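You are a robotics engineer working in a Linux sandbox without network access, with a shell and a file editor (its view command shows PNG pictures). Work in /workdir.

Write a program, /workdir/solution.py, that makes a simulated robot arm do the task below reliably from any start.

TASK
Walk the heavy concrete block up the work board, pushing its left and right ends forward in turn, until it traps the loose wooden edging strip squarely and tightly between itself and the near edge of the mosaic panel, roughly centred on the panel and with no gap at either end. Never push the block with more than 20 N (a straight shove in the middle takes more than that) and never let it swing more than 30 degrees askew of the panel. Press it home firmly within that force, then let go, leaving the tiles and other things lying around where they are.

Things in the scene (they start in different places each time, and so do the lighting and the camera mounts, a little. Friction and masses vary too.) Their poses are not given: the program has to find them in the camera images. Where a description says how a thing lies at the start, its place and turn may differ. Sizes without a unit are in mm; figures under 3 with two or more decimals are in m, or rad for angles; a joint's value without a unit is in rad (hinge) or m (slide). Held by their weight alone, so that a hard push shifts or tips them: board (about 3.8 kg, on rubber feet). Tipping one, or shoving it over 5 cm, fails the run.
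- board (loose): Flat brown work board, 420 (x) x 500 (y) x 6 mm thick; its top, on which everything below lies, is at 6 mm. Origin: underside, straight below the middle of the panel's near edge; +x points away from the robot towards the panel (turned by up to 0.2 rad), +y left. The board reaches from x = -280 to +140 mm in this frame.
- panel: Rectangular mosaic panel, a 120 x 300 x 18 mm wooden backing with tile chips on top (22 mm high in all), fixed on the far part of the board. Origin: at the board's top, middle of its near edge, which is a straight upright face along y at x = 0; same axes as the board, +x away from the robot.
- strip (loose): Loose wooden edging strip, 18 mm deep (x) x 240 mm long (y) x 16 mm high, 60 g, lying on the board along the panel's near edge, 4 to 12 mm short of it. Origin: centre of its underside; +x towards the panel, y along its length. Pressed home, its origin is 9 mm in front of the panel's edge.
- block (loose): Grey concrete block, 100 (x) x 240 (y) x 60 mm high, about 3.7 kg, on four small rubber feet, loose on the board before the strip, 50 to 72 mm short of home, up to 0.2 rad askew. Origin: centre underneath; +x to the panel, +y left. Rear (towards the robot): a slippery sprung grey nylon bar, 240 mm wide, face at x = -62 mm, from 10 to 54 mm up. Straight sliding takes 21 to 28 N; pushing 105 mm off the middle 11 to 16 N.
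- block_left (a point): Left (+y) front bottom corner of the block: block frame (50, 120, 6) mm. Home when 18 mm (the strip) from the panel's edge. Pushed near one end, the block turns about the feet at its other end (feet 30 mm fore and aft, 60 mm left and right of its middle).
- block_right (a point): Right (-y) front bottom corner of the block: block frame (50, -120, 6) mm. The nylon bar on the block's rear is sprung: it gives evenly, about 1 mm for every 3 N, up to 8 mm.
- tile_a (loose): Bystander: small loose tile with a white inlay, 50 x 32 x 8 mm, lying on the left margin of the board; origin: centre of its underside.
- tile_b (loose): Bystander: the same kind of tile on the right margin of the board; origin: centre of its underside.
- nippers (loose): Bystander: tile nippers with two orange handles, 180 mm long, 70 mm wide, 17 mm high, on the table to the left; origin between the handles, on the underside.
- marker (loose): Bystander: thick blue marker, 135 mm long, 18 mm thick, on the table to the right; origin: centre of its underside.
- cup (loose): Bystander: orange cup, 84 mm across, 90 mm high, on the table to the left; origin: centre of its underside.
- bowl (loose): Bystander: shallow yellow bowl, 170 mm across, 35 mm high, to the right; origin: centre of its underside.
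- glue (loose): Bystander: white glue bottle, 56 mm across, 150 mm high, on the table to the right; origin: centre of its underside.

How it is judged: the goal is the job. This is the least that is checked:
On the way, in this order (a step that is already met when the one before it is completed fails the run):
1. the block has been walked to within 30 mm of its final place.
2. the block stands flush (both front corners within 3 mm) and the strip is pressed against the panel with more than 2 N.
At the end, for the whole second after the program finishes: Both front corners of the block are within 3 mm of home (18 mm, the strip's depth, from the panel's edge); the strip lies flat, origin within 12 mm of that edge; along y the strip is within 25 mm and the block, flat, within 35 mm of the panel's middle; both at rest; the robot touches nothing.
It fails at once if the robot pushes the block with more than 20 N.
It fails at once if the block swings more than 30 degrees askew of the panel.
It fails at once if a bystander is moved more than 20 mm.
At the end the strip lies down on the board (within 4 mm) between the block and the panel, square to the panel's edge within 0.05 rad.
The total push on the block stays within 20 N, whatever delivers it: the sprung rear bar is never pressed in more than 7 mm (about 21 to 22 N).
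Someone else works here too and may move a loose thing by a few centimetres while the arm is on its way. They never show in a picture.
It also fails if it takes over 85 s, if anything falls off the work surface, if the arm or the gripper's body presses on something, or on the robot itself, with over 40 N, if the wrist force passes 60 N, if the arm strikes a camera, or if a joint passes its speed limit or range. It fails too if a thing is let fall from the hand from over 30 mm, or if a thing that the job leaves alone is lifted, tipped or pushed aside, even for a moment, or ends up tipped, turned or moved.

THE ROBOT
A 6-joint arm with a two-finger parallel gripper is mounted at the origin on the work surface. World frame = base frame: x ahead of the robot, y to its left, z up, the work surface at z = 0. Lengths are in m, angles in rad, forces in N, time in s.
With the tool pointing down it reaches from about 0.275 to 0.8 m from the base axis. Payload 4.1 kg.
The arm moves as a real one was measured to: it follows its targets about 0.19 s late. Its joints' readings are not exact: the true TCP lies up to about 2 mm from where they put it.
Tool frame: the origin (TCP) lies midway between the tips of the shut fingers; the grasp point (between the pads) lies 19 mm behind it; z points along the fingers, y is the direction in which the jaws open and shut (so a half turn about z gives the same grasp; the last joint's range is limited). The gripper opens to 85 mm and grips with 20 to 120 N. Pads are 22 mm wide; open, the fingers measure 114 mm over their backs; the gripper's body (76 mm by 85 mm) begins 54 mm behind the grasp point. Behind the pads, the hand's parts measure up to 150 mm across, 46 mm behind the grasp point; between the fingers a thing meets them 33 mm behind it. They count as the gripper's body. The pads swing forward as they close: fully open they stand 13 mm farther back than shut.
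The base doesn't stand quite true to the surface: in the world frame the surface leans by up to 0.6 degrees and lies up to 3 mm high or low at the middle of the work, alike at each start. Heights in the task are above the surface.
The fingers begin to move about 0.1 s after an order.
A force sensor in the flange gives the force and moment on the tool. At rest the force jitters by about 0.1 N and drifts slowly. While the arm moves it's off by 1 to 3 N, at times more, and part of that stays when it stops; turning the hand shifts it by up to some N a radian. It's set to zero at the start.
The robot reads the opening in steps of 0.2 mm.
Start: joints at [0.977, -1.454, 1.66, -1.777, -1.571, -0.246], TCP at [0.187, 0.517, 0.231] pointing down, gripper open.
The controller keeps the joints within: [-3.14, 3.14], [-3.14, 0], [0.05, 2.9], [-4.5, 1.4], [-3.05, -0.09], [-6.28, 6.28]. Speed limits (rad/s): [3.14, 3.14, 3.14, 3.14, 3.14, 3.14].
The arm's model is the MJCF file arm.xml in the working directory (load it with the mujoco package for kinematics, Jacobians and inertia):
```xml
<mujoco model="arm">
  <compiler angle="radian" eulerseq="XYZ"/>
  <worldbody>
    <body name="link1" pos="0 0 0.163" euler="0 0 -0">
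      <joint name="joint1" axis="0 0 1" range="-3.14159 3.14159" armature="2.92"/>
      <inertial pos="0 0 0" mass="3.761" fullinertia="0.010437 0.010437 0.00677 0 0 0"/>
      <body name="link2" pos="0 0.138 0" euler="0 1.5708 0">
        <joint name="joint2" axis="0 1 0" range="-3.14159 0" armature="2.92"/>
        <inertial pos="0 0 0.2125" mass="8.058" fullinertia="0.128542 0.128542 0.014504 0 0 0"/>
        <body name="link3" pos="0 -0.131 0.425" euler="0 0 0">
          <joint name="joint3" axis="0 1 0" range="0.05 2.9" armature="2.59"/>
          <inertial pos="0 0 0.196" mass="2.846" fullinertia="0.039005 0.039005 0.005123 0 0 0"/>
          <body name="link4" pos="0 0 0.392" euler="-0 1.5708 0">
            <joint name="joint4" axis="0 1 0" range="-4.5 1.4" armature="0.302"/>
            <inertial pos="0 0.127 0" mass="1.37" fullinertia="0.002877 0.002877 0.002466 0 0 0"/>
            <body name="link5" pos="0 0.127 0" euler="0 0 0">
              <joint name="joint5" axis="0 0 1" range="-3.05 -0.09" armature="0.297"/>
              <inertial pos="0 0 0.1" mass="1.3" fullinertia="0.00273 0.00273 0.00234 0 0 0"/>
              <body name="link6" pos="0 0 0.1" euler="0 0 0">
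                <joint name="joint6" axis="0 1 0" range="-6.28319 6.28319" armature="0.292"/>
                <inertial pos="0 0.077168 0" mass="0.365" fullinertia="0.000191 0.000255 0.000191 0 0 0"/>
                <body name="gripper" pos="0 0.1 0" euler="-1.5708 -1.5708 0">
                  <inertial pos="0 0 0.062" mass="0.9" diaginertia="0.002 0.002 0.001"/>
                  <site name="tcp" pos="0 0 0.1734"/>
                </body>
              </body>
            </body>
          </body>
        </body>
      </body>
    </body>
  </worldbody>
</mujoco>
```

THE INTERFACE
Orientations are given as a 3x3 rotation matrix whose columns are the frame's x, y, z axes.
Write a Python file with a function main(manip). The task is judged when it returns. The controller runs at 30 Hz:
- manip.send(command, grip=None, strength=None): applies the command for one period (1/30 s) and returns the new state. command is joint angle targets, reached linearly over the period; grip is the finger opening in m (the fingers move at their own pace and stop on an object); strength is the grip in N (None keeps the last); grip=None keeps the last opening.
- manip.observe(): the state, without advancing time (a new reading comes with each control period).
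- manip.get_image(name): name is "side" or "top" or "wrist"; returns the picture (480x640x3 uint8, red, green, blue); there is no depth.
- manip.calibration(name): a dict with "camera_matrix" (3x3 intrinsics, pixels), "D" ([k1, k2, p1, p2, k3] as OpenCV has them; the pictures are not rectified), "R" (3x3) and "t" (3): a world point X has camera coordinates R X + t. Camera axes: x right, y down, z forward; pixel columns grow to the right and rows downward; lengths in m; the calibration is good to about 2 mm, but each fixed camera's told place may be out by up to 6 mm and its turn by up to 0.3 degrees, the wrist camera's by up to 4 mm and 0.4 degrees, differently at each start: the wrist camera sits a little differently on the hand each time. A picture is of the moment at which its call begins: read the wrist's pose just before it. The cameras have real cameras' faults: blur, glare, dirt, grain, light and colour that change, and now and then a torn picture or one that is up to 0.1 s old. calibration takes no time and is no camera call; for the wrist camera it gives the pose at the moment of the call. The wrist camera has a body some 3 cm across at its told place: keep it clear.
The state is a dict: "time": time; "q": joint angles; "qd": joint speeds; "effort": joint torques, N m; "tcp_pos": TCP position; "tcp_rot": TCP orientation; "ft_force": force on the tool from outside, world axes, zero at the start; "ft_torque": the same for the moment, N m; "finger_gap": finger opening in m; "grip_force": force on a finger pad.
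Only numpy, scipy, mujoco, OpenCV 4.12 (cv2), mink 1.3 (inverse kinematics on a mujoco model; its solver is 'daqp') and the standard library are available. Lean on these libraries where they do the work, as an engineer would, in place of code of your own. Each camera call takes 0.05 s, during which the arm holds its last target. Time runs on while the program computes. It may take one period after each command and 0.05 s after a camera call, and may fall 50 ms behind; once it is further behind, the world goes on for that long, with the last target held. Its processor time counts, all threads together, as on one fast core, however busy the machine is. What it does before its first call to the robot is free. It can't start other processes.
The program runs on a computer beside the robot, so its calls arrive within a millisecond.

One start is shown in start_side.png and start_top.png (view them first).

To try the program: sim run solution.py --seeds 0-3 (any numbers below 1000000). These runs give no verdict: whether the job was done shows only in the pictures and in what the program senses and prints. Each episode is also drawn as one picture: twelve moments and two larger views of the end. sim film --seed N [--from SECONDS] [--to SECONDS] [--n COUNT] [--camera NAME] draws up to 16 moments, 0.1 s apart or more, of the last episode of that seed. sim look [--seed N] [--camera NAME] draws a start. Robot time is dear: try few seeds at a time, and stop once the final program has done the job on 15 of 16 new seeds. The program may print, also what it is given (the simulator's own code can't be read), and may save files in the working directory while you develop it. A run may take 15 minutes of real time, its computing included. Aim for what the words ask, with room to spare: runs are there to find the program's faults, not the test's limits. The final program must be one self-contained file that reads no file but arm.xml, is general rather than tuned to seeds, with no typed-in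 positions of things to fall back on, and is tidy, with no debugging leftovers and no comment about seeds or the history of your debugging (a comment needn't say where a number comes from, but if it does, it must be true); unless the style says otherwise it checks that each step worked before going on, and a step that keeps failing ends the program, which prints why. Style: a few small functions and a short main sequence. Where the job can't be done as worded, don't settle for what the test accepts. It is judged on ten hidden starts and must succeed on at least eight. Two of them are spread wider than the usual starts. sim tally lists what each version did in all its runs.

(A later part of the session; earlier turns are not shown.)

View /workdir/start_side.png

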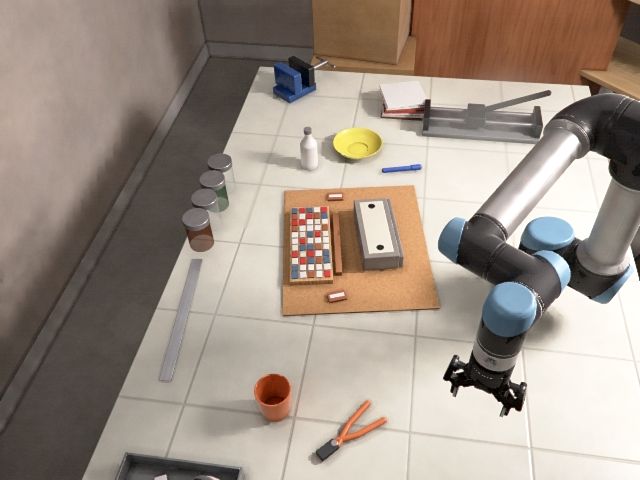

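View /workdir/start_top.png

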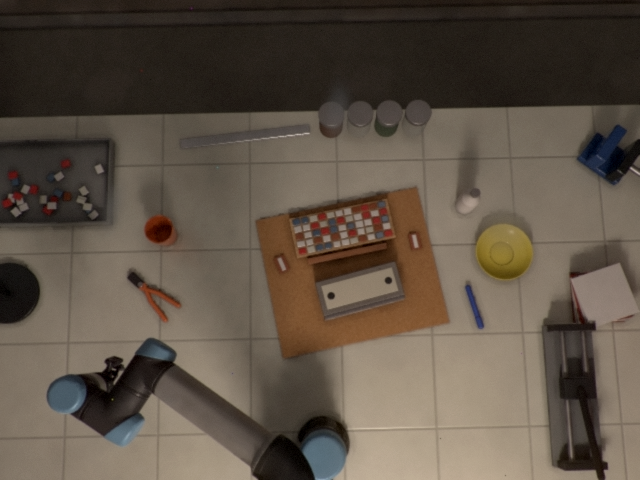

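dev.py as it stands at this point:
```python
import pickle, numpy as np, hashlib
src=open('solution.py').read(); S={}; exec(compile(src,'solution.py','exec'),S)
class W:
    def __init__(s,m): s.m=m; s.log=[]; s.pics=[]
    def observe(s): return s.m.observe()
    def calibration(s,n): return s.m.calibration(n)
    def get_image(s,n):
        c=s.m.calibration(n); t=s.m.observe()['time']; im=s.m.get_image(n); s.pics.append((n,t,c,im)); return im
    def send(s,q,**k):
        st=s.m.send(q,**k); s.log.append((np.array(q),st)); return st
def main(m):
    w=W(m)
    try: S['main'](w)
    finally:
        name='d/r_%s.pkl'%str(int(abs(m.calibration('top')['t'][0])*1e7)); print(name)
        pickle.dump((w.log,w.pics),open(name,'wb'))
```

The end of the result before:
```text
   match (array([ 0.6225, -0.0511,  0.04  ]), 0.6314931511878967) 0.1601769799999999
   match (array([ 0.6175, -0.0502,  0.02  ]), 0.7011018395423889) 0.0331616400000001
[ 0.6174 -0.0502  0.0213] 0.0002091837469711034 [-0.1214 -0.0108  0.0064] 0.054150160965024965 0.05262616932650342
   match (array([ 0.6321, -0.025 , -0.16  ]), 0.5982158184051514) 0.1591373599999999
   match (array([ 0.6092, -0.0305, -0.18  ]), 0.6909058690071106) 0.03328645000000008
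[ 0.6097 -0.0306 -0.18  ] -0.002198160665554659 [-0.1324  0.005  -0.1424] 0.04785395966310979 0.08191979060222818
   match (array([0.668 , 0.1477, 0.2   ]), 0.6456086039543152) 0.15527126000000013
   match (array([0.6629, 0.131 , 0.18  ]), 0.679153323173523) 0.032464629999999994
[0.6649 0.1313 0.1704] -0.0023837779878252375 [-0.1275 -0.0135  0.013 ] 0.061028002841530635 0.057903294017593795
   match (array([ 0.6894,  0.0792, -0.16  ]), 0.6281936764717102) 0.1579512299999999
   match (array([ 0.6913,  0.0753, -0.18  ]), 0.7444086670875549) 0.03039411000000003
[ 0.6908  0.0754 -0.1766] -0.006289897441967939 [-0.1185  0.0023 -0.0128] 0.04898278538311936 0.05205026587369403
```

```bash
cd /workdir; time sim run dev.py --seeds 1-2
```

```text
seed 1: ran (15.35 s, 0.12 s of it while the program computed)
  peaks (forces smoothed over 0.04 s; joint_speed as a share of its limit): {'wrist_N': 16.78, 'joint_speed': 0.3}
  printed:
      2.8 s: gaps 61.0 and 58.5 mm, -13.7 mm off centre, 0.010 rad askew
    stopped: the block hardly moves within the force limit
    d/r_141256.pkl
seed 2: ran (24.47 s, 0.09 s of it while the program computed)
  peaks (forces smoothed over 0.04 s; joint_speed as a share of its limit): {'wrist_N': 16.45, 'joint_speed': 0.35}
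  printed:
      3.1 s: gaps 48.2 and 82.3 mm, 4.9 mm off centre, -0.142 rad askew
      9.8 s: side -1 travel 63.8 moved 60.9 force 12.6 touch 5.7
     12.0 s: gaps 77.7 and 20.0 mm, 4.7 mm off centre, 0.243 rad askew
    stopped: the block hardly moves within the force limit
    d/r_209659.pkl
seed 1 drawn, picture: /workdir/pics/film_7_1.png
seed 2 drawn, picture: /workdir/pics/film_7_2.png
2 run

real	0m20.841s
user	0m0.028s
sys	0m0.007s
```

```bash
cd /workdir; cat > lg.py <<'E'
import pickle,sys,numpy as np,mujoco
log,pics=pickle.load(open(sys.argv[1],'rb')); t0,t1,k=map(float,sys.argv[2:5]); yaw=None
m=mujoco.MjModel.from_xml_path('arm.xml');d=mujoco.MjData(m)
np.set_printoptions(precision=2,suppress=True,linewidth=160,floatmode='fixed')
for q,s in log[::int(k)]:
    if t0<=s['time']<=t1:
        d.qpos[:]=q; mujoco.mj_kinematics(m,d); R=s['tcp_rot']
        if yaw is None: yaw=R.copy(); p0=s['tcp_pos']
        print('%.2f'%s['time'],'cmd',(d.site_xpos[0]-p0)@yaw*1000,'pos',(s['tcp_pos']-p0)@yaw*1000,'F',-s['ft_force']@yaw)
E
python lg.py d/r_141256.pkl 4.5 16 4; python lg.py d/r_209659.pkl 5.2 18 3
```

View /workdir/pics/film_7_2.png

```text
4.52 cmd [-0.09 -0.05 13.11] pos [0.00 0.00 0.00] F [3.24 0.54 0.01]
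4.65 cmd [-0.09 -0.05 16.25] pos [-0.10 -0.05  9.52] F [ 3.61 -0.20  0.25]
4.78 cmd [-0.09 -0.05 16.25] pos [-0.14 -0.07 14.33] F [ 3.45  0.80 -0.13]
4.92 cmd [-0.09 -0.05 16.25] pos [-0.11 -0.06 15.79] F [3.35 0.35 0.29]
5.05 cmd [-0.09 -0.05 16.25] pos [-0.10 -0.05 16.14] F [3.63 0.30 0.68]
5.18 cmd [ 0.80 -0.05 16.25] pos [-0.02 -0.08 16.23] F [3.64 0.54 0.95]
5.32 cmd [ 3.11 -0.05 16.25] pos [ 0.70 -0.06 16.24] F [3.63 0.58 1.09]
5.45 cmd [ 6.67 -0.05 16.25] pos [ 2.60 -0.05 16.25] F [4.21 0.02 0.35]
5.58 cmd [10.40 -0.05 16.25] pos [ 5.67 -0.04 16.24] F [4.16 0.52 0.34]
5.72 cmd [13.96 -0.05 16.25] pos [ 9.20 -0.04 16.24] F [ 4.29  0.49 -0.23]
5.85 cmd [17.57 -0.05 16.25] pos [12.76 -0.04 16.24] F [ 4.12  0.30 -0.06]
5.98 cmd [21.02 -0.05 16.25] pos [16.35 -0.04 16.24] F [5.19 0.43 0.00]
6.12 cmd [24.48 -0.05 16.25] pos [19.80 -0.03 16.24] F [ 3.95  0.69 -0.20]
6.25 cmd [27.89 -0.05 16.25] pos [23.23 -0.04 16.27] F [6.98 1.12 1.43]
6.38 cmd [30.76  0.00 16.25] pos [25.91 -0.05 16.48] F [14.43  0.81  3.70]
6.52 cmd [32.73  0.22 16.25] pos [28.52 -0.04 16.68] F [20.52  0.69  6.36]
6.65 cmd [35.39  1.13 16.25] pos [30.82  0.54 16.64] F [18.58 -2.24  4.88]
6.78 cmd [37.45  1.80 16.25] pos [33.13  1.16 16.64] F [18.55 -2.57  4.78]
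6.92 cmd [39.72  2.51 16.25] pos [35.44  1.79 16.65] F [18.68 -1.45  4.71]
7.05 cmd [42.32  3.28 16.25] pos [37.81  2.48 16.65] F [17.82 -1.79  4.65]
7.18 cmd [44.61  3.93 16.25] pos [40.30  3.19 16.64] F [18.89 -1.11  4.66]
7.32 cmd [46.95  4.55 16.25] pos [42.65  3.82 16.64] F [18.69 -1.02  5.78]
7.45 cmd [49.19  5.12 16.24] pos [45.01  4.46 16.64] F [18.51 -0.52  5.32]
7.58 cmd [51.66  5.71 16.24] pos [47.39  5.06 16.63] F [18.46 -0.57  5.57]
7.72 cmd [54.28  6.30 16.24] pos [49.79  5.65 16.62] F [17.78 -0.49  5.94]
7.85 cmd [56.74  6.81 16.24] pos [52.35  6.23 16.61] F [18.06 -0.20  5.59]
7.98 cmd [59.43  7.33 16.24] pos [54.87  6.78 16.61] F [17.65 -1.23  6.03]
8.12 cmd [61.87  7.77 16.24] pos [57.45  7.29 16.59] F [18.08 -0.66  6.15]
8.25 cmd [64.58  8.21 16.24] pos [59.99  7.78 16.60] F [18.18 -0.43  5.08]
8.38 cmd [67.04  8.57 16.24] pos [62.59  8.23 16.59] F [17.86 -0.94  5.62]
8.52 cmd [69.67  8.93 16.24] pos [65.14  8.63 16.59] F [18.24 -0.83  5.57]
8.65 cmd [72.14  9.22 16.24] pos [67.72  9.01 16.57] F [17.96 -0.96  5.20]
8.78 cmd [74.86  9.51 16.24] pos [70.28  9.34 16.56] F [17.45 -0.96  4.49]
8.92 cmd [77.36  9.73 16.24] pos [72.90  9.65 16.58] F [18.21 -1.15  4.98]
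9.05 cmd [80.09  9.94 16.24] pos [75.50  9.91 16.57] F [17.11 -1.54  4.78]
9.18 cmd [82.85 10.10 16.24] pos [78.19 10.14 16.56] F [17.10 -1.86  5.38]
9.32 cmd [85.57 10.22 16.24] pos [80.91 10.34 16.57] F [17.45 -1.17  4.66]
9.45 cmd [87.86 10.30 16.24] pos [83.62 10.50 16.56] F [17.27 -2.19  4.85]
9.58 cmd [87.86 10.34 16.24] pos [85.79 10.60 16.55] F [17.07 -1.66  5.00]
9.72 cmd [87.96 10.35 16.24] pos [86.59 10.66 16.56] F [16.67 -1.97  5.06]
9.85 cmd [88.14 10.35 16.24] pos [86.87 10.68 16.56] F [17.47 -1.82  5.16]
9.98 cmd [88.09 10.35 16.24] pos [87.03 10.66 16.57] F [17.66 -1.47  5.10]
10.12 cmd [88.30 10.35 16.24] pos [87.09 10.67 16.59] F [17.79 -1.98  4.51]
10.25 cmd [88.35 10.35 16.24] pos [87.16 10.66 16.59] F [17.86 -2.04  4.86]
10.38 cmd [88.15 10.35 16.24] pos [87.20 10.65 16.60] F [17.84 -1.88  5.07]
10.52 cmd [88.24 10.35 16.24] pos [87.20 10.65 16.60] F [17.94 -1.94  5.35]
10.65 cmd [88.36 10.35 16.24] pos [87.22 10.65 16.60] F [18.00 -1.66  5.35]
10.78 cmd [88.34 10.35 16.24] pos [87.21 10.65 16.60] F [17.83 -1.49  4.91]
10.92 cmd [88.41 10.35 16.24] pos [87.22 10.65 16.59] F [17.86 -1.82  4.89]
11.05 cmd [88.31 10.35 16.24] pos [87.24 10.64 16.60] F [17.89 -1.54  5.08]
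11.18 cmd [88.31 10.35 16.24] pos [87.23 10.65 16.59] F [17.80 -1.82  5.05]
11.32 cmd [88.38 10.35 16.24] pos [87.24 10.66 16.60] F [17.57 -2.12  4.93]
11.45 cmd [88.34 10.35 16.24] pos [87.28 10.66 16.61] F [17.75 -1.97  4.93]
11.58 cmd [88.48 10.35 16.24] pos [87.30 10.65 16.61] F [17.49 -2.12  5.09]
11.72 cmd [88.40 10.35 16.24] pos [87.32 10.65 16.62] F [17.98 -2.17  5.00]
11.85 cmd [88.36 10.35 16.24] pos [87.30 10.66 16.62] F [17.88 -2.22  5.04]
11.98 cmd [88.29 10.35 16.24] pos [87.29 10.67 16.62] F [17.67 -2.28  4.67]
12.12 cmd [88.42 10.35 16.24] pos [87.28 10.67 16.61] F [17.82 -2.34  4.93]
12.25 cmd [88.47 10.35 16.24] pos [87.28 10.66 16.61] F [17.56 -2.21  4.87]
12.38 cmd [88.42 10.35 16.24] pos [87.32 10.65 16.62] F [17.98 -2.34  4.86]
12.52 cmd [88.32 10.35 16.24] pos [87.30 10.66 16.62] F [18.02 -2.06  5.07]
12.65 cmd [88.43 10.35 16.24] pos [87.28 10.67 16.61] F [17.81 -2.07  5.19]
12.78 cmd [88.31 10.35 16.24] pos [87.30 10.66 16.62] F [18.02 -2.00  5.06]
12.92 cmd [88.42 10.35 16.24] pos [87.28 10.67 16.61] F [18.18 -2.16  5.31]
13.05 cmd [88.39 10.35 16.24] pos [87.28 10.68 16.61] F [18.08 -2.28  5.23]
13.18 cmd [88.30 10.35 16.24] pos [87.27 10.67 16.61] F [17.80 -2.22  5.04]
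13.32 cmd [88.39 10.35 16.24] pos [87.29 10.67 16.61] F [17.98 -2.10  5.30]
13.45 cmd [88.36 10.35 16.24] pos [87.29 10.67 16.61] F [17.86 -2.51  5.10]
13.58 cmd [88.41 10.35 16.24] pos [87.29 10.67 16.61] F [18.25 -2.24  5.22]
13.72 cmd [88.44 10.35 16.24] pos [87.27 10.67 16.61] F [18.33 -2.36  4.96]
13.85 cmd [88.43 10.35 16.24] pos [87.27 10.67 16.61] F [17.78 -2.10  4.89]
13.98 cmd [88.38 10.35 16.24] pos [87.29 10.67 16.61] F [17.78 -2.02  5.28]
5.22 cmd [0.03 0.00 0.99] pos [0.00 0.00 0.00] F [ 1.74 -1.46  0.14]
5.33 cmd [0.03 0.00 0.99] pos [ 0.01 -0.00  0.65] F [ 1.43 -1.44  0.49]
5.42 cmd [0.03 0.00 0.99] pos [ 0.02 -0.00  0.87] F [ 1.82 -1.22  0.50]
5.53 cmd [0.56 0.00 0.99] pos [ 0.05 -0.01  0.95] F [ 2.13 -1.39  0.41]
5.62 cmd [1.90 0.00 0.99] pos [ 0.33 -0.02  0.97] F [ 1.81 -1.40  0.58]
5.72 cmd [4.03 0.00 0.99] pos [1.18 0.00 0.98] F [ 1.48 -1.38  0.81]
5.83 cmd [6.79 0.00 0.99] pos [ 2.72 -0.00  1.02] F [ 1.69 -1.59  0.91]
5.92 cmd [9.59 0.00 0.99] pos [4.95 0.01 0.98] F [ 2.60 -1.62  0.61]
6.03 cmd [12.35  0.00  0.99] pos [7.53 0.01 0.97] F [ 1.48 -0.88  0.17]
6.12 cmd [15.07  0.00  0.99] pos [10.23  0.01  0.98] F [ 1.46 -1.16  0.10]
6.22 cmd [17.85  0.00  0.99] pos [12.97  0.02  0.97] F [ 1.27 -1.14  0.15]
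6.33 cmd [20.65  0.00  0.98] pos [15.71  0.01  0.97] F [ 0.91 -1.72 -0.22]
6.42 cmd [23.42  0.00  0.98] pos [18.49  0.01  0.97] F [ 1.50 -1.42 -0.19]
6.53 cmd [25.94  0.00  0.98] pos [21.26  0.01  0.97] F [ 1.90 -1.93 -0.45]
6.62 cmd [27.46  0.00  0.98] pos [23.60  0.02  1.11] F [ 7.19 -2.01  1.61]
6.72 cmd [30.26  0.15  0.98] pos [25.43  0.01  1.30] F [11.54 -1.62  2.40]
6.83 cmd [32.24  0.35  0.98] pos [27.34  0.09  1.47] F [16.41 -2.63  5.35]
6.92 cmd [33.34  1.11  0.98] pos [29.34  0.31  1.51] F [13.87 -3.60  2.27]
7.03 cmd [35.72  2.16  0.98] pos [30.96  0.73  1.56] F [16.51 -1.58  3.60]
7.12 cmd [37.36  3.03  0.98] pos [32.91  1.58  1.52] F [14.60 -3.53  2.96]
7.22 cmd [39.37  3.95  0.98] pos [34.74  2.34  1.54] F [15.78 -2.22  3.31]
7.33 cmd [41.41  4.91  0.98] pos [36.74  3.21  1.52] F [15.12 -1.82  3.20]
7.42 cmd [43.46  5.84  0.98] pos [38.71  4.06  1.52] F [14.60 -1.21  3.25]
7.53 cmd [45.60  6.78  0.98] pos [40.80  4.97  1.51] F [14.03 -0.59  3.97]
7.62 cmd [47.87  7.74  0.98] pos [42.94  5.89  1.50] F [14.43 -0.36  3.69]
7.72 cmd [49.97  8.60  0.98] pos [45.11  6.79  1.49] F [13.96 -0.37  3.05]
7.83 cmd [52.15  9.46  0.98] pos [47.30  7.70  1.49] F [14.53  0.28  3.92]
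7.92 cmd [54.37 10.30  0.98] pos [49.43  8.53  1.50] F [14.57  0.39  4.22]
8.03 cmd [56.29 10.99  0.98] pos [51.55  9.31  1.50] F [14.38  0.55  5.02]
8.12 cmd [58.35 11.72  0.98] pos [53.64 10.11  1.50] F [14.63  0.98  5.46]
8.22 cmd [60.61 12.48  0.98] pos [55.73 10.89  1.49] F [15.13  0.14  4.60]
8.32 cmd [62.53 13.10  0.98] pos [57.80 11.64  1.49] F [14.69  0.29  4.29]
8.43 cmd [64.68 13.77  0.98] pos [59.84 12.33  1.49] F [14.09 -0.03  4.97]
8.53 cmd [66.88 14.42  0.98] pos [61.94 13.03  1.48] F [14.52 -0.51  4.11]
8.62 cmd [68.96 15.01  0.98] pos [64.11 13.73  1.48] F [14.81 -0.99  4.68]
8.72 cmd [70.82 15.51  0.98] pos [66.18 14.34  1.48] F [14.58 -0.58  4.12]
8.82 cmd [73.12 16.11  0.97] pos [68.25 14.94  1.47] F [14.24 -1.25  4.38]
8.93 cmd [75.15 16.60  0.97] pos [70.36 15.52  1.47] F [14.54 -0.88  4.26]
9.03 cmd [77.12 17.06  0.97] pos [72.46 16.07  1.46] F [15.22 -1.38  4.59]
9.12 cmd [79.24 17.53  0.97] pos [74.50 16.59  1.46] F [14.44 -1.70  4.22]
9.22 cmd [81.31 17.96  0.97] pos [76.57 17.07  1.46] F [14.51 -1.72  3.70]
9.32 cmd [83.48 18.39  0.97] pos [78.67 17.54  1.45] F [14.59 -1.60  4.51]
9.43 cmd [85.55 18.77  0.97] pos [80.79 17.99  1.45] F [15.05 -1.56  5.00]
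9.53 cmd [87.62 19.12  0.97] pos [82.87 18.41  1.45] F [15.09 -2.66  4.22]
9.62 cmd [88.41 19.43  0.97] pos [84.92 18.79  1.44] F [15.15 -1.99  5.25]
9.72 cmd [88.41 19.74  0.97] pos [86.40 19.14  1.43] F [14.10 -1.80  4.14]
9.82 cmd [88.09 19.82  0.97] pos [86.99 19.45  1.47] F [14.23 -1.05  3.99]
9.93 cmd [83.71 19.82  0.97] pos [86.95 19.60  1.47] F [13.46 -1.16  3.07]
10.03 cmd [76.21 19.82  0.97] pos [84.95 19.78  1.38] F [ 7.17 -2.49  0.03]
10.12 cmd [69.38 19.82  0.98] pos [80.57 19.85  1.03] F [ 0.53 -1.69 -0.09]
10.22 cmd [66.65 19.82  0.98] pos [74.47 19.84  0.96] F [ 1.16 -1.58 -0.01]
10.32 cmd [66.65 19.82 -4.66] pos [69.87 19.81  0.82] F [ 0.96 -1.46 -0.89]
10.43 cmd [ 66.64  19.82 -19.41] pos [67.71 19.78 -2.07] F [ 1.41 -1.51 -1.22]
10.53 cmd [ 66.64  19.82 -37.64] pos [ 66.98  19.81 -11.13] F [ 1.51 -1.11 -1.21]
10.62 cmd [ 66.64  19.82 -52.39] pos [ 66.97  19.90 -25.41] F [ 0.84 -0.90 -0.58]
10.72 cmd [ 66.64  19.82 -58.02] pos [ 67.11  19.99 -40.40] F [ 1.50 -0.74  0.01]
10.82 cmd [ 69.45  15.75 -63.47] pos [ 67.16  19.82 -50.97] F [ 1.85 -2.16  0.05]
10.93 cmd [ 77.51   4.10 -79.03] pos [ 68.35  17.59 -58.36] F [ 1.64 -2.66 -0.67]
11.03 cmd [  89.67  -13.48 -102.53] pos [ 73.30  10.49 -69.51] F [ 2.38 -2.37 -0.52]
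11.12 cmd [ 104.22  -34.52 -130.66] pos [ 82.62  -2.15 -87.27] F [ 2.37 -1.74 -0.40]
11.22 cmd [ 119.14  -56.08 -159.48] pos [  95.31  -19.37 -110.91] F [ 1.55 -2.31 -0.01]
11.32 cmd [ 132.31  -75.12 -184.93] pos [ 109.56  -39.13 -137.73] F [ 2.01 -1.83 -0.62]
11.43 cmd [ 141.89  -88.97 -203.44] pos [ 123.26  -58.81 -164.21] F [ 1.13 -0.41  0.46]
11.53 cmd [ 146.53  -95.68 -212.42] pos [ 134.50  -75.66 -186.59] F [ 1.03 -0.82 -0.32]
11.62 cmd [ 146.85  -96.14 -213.03] pos [ 141.83  -87.22 -201.74] F [0.01 0.02 0.46]
11.72 cmd [ 146.85  -96.14 -213.03] pos [ 145.08  -92.84 -208.91] F [ 0.90 -0.82  0.97]
11.82 cmd [ 146.85  -96.14 -213.03] pos [ 146.24  -94.99 -211.55] F [ 1.10 -1.53  0.46]
11.93 cmd [ 146.85  -96.14 -213.03] pos [ 146.64  -95.74 -212.51] F [ 1.21 -1.51  0.40]
12.07 cmd [ 144.82  -97.55 -210.78] pos [ 146.82  -96.07 -212.92] F [ 0.98 -1.63 -0.13]
12.18 cmd [ 134.48 -104.72 -199.31] pos [ 145.68  -96.94 -211.63] F [ 0.40 -1.37  0.34]
12.28 cmd [ 116.67 -117.08 -179.55] pos [ 139.95 -101.07 -205.13] F [-0.16 -2.69  1.57]
12.38 cmd [  93.71 -133.02 -154.06] pos [ 127.77 -109.83 -191.33] F [ 0.89 -1.86  0.63]
12.47 cmd [  68.57 -150.47 -126.17] pos [ 109.73 -122.84 -170.88] F [ 0.73 -2.51  0.60]
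12.57 cmd [  44.52 -167.16  -99.49] pos [  87.72 -138.62 -145.99] F [ 0.66 -1.14 -0.51]
12.68 cmd [  24.69 -180.92  -77.49] pos [  64.33 -155.14 -119.76] F [ 2.06 -1.38  0.45]
12.78 cmd [  11.67 -189.96  -63.04] pos [  42.48 -170.18  -95.62] F [ 1.34  0.55 -0.37]
12.88 cmd [   7.13 -193.11  -58.00] pos [  25.02 -181.78  -76.75] F [ 2.70  0.50 -0.58]
12.97 cmd [   7.13 -193.11  -56.22] pos [  14.27 -188.65  -65.39] F [ 2.43 -0.76 -1.05]
13.07 cmd [   7.13 -193.11  -51.10] pos [   9.75 -191.53  -59.72] F [ 1.16 -1.55  0.38]
13.18 cmd [   7.13 -193.11  -43.25] pos [   8.14 -192.59  -54.80] F [ 1.65 -1.46  0.65]
13.28 cmd [   7.13 -193.11  -33.62] pos [   7.60 -192.95  -48.44] F [ 1.29 -0.30  0.71]
13.38 cmd [   7.13 -193.11  -23.38] pos [   7.43 -193.08  -40.25] F [ 0.95 -1.57  0.06]
13.47 cmd [   7.13 -193.11  -13.75] pos [   7.36 -193.12  -30.84] F [ 1.27 -1.03  0.04]
13.57 cmd [   7.13 -193.11   -5.90] pos [   7.31 -193.13  -21.21] F [ 1.33 -1.44 -0.45]
13.68 cmd [   7.14 -193.11   -0.78] pos [   7.24 -193.11  -12.51] F [ 0.69 -1.29 -0.08]
13.78 cmd [   7.14 -193.11    1.00] pos [   7.15 -193.11   -5.73] F [ 0.83 -0.88 -0.15]
13.88 cmd [   7.14 -193.11    1.00] pos [   7.13 -193.10   -1.70] F [ 1.40 -1.21 -0.34]
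13.97 cmd [   7.14 -193.11    1.00] pos [   7.09 -193.10    0.04] F [ 1.29 -1.15 -0.43]
14.07 cmd [   7.14 -193.11    1.00] pos [   7.11 -193.11    0.68] F [ 1.38 -1.23 -0.06]
14.18 cmd [   7.14 -193.11    1.00] pos [   7.13 -193.11    0.89] F [ 1.32 -1.03 -0.03]
14.28 cmd [   7.67 -193.11    1.00] pos [   7.15 -193.11    0.96] F [ 1.29 -1.21 -0.33]
14.38 cmd [   9.00 -193.11    1.00] pos [   7.44 -193.09    0.99] F [ 1.25 -1.34  0.03]
14.47 cmd [  11.14 -193.11    1.00] pos [   8.28 -193.11    1.00] F [ 1.24 -1.23 -0.16]
14.57 cmd [  13.89 -193.11    1.00] pos [   9.84 -193.12    0.99] F [ 1.74 -0.81  0.30]
14.68 cmd [  16.69 -193.11    1.00] pos [  12.06 -193.12    0.98] F [ 1.48 -1.00 -0.35]
14.78 cmd [  19.49 -193.11    1.00] pos [  14.64 -193.12    0.99] F [ 2.02 -0.87  0.01]
14.88 cmd [  22.06 -193.11    1.00] pos [  17.33 -193.12    0.99] F [ 1.61 -1.32 -0.03]
14.97 cmd [  24.79 -193.11    1.00] pos [  19.99 -193.11    0.99] F [ 1.80 -1.39  0.09]
15.07 cmd [  27.34 -193.11    1.00] pos [  22.68 -193.12    0.99] F [ 2.01 -0.75  0.01]
15.18 cmd [  29.86 -193.11    1.00] pos [  25.31 -193.12    0.99] F [ 3.46 -1.11  0.00]
15.28 cmd [  31.69 -193.11    1.00] pos [  27.38 -193.14    1.20] F [ 7.74 -1.41  1.06]
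15.38 cmd [  34.49 -193.36    1.00] pos [  29.15 -193.18    1.42] F [12.21 -0.86  2.82]
15.47 cmd [  35.65 -193.59    1.00] pos [  31.14 -193.33    1.63] F [17.61 -1.69  5.37]
15.57 cmd [  32.65 -194.44    1.00] pos [  32.76 -193.60    1.71] F [14.07 -0.03  1.84]
15.68 cmd [  35.45 -195.47    1.00] pos [  32.46 -193.92    1.68] F [11.84 -4.18  0.20]
15.78 cmd [  38.25 -195.92    1.00] pos [  33.37 -194.61    1.65] F [11.56 -3.57 -0.59]
15.88 cmd [  40.32 -196.61    1.00] pos [  35.25 -195.42    1.68] F [14.40 -1.78  1.14]
15.97 cmd [  41.94 -197.61    1.00] pos [  37.29 -196.28    1.71] F [15.23 -0.28  2.19]
16.07 cmd [  43.41 -198.50    1.00] pos [  39.07 -197.15    1.72] F [15.84  0.06  2.69]
16.18 cmd [  45.28 -199.61    1.00] pos [  40.76 -198.03    1.71] F [15.13 -0.32  2.29]
16.27 cmd [  47.40 -200.82    0.99] pos [  42.50 -198.98    1.70] F [14.43 -1.61  1.62]
16.38 cmd [  49.28 -201.87    0.99] pos [  44.47 -200.06    1.69] F [13.84 -1.24  0.83]
16.48 cmd [  51.43 -203.03    0.99] pos [  46.46 -201.12    1.68] F [13.27 -1.59  1.09]
16.57 cmd [  53.59 -204.15    0.99] pos [  48.56 -202.23    1.67] F [13.80 -1.70  1.56]
16.68 cmd [  55.74 -205.24    0.99] pos [  50.69 -203.33    1.66] F [13.56 -2.17  1.02]
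16.77 cmd [  57.86 -206.27    0.99] pos [  52.78 -204.39    1.66] F [13.60 -2.59  0.79]
16.88 cmd [  59.97 -207.27    0.99] pos [  54.93 -205.46    1.65] F [13.52 -2.69  1.40]
16.98 cmd [  62.22 -208.29    0.99] pos [  57.10 -206.50    1.64] F [12.84 -2.44  0.92]
17.07 cmd [  64.43 -209.27    0.99] pos [  59.32 -207.53    1.63] F [12.77 -2.30  1.39]
17.18 cmd [  66.60 -210.18    0.99] pos [  61.56 -208.54    1.63] F [13.64 -2.68  1.09]
17.27 cmd [  68.82 -211.09    0.99] pos [  63.73 -209.49    1.62] F [13.14 -2.12  1.39]
17.38 cmd [  70.83 -211.88    0.99] pos [  65.88 -210.40    1.62] F [13.80 -1.87  1.88]
17.48 cmd [  73.02 -212.71    0.99] pos [  68.00 -211.26    1.62] F [13.29 -2.59  0.95]
17.57 cmd [  75.03 -213.45    0.99] pos [  70.11 -212.09    1.62] F [13.82 -2.18  1.96]
17.68 cmd [  77.04 -214.16    0.99] pos [  72.22 -212.90    1.62] F [14.10 -2.16  2.17]
17.77 cmd [  79.14 -214.86    0.99] pos [  74.25 -213.66    1.62] F [14.56 -2.17  2.54]
17.88 cmd [  81.04 -215.48    0.99] pos [  76.26 -214.39    1.62] F [14.47 -1.69  2.39]
17.98 cmd [  82.94 -216.08    0.99] pos [  78.20 -215.05    1.62] F [14.64 -1.71  3.07]
```

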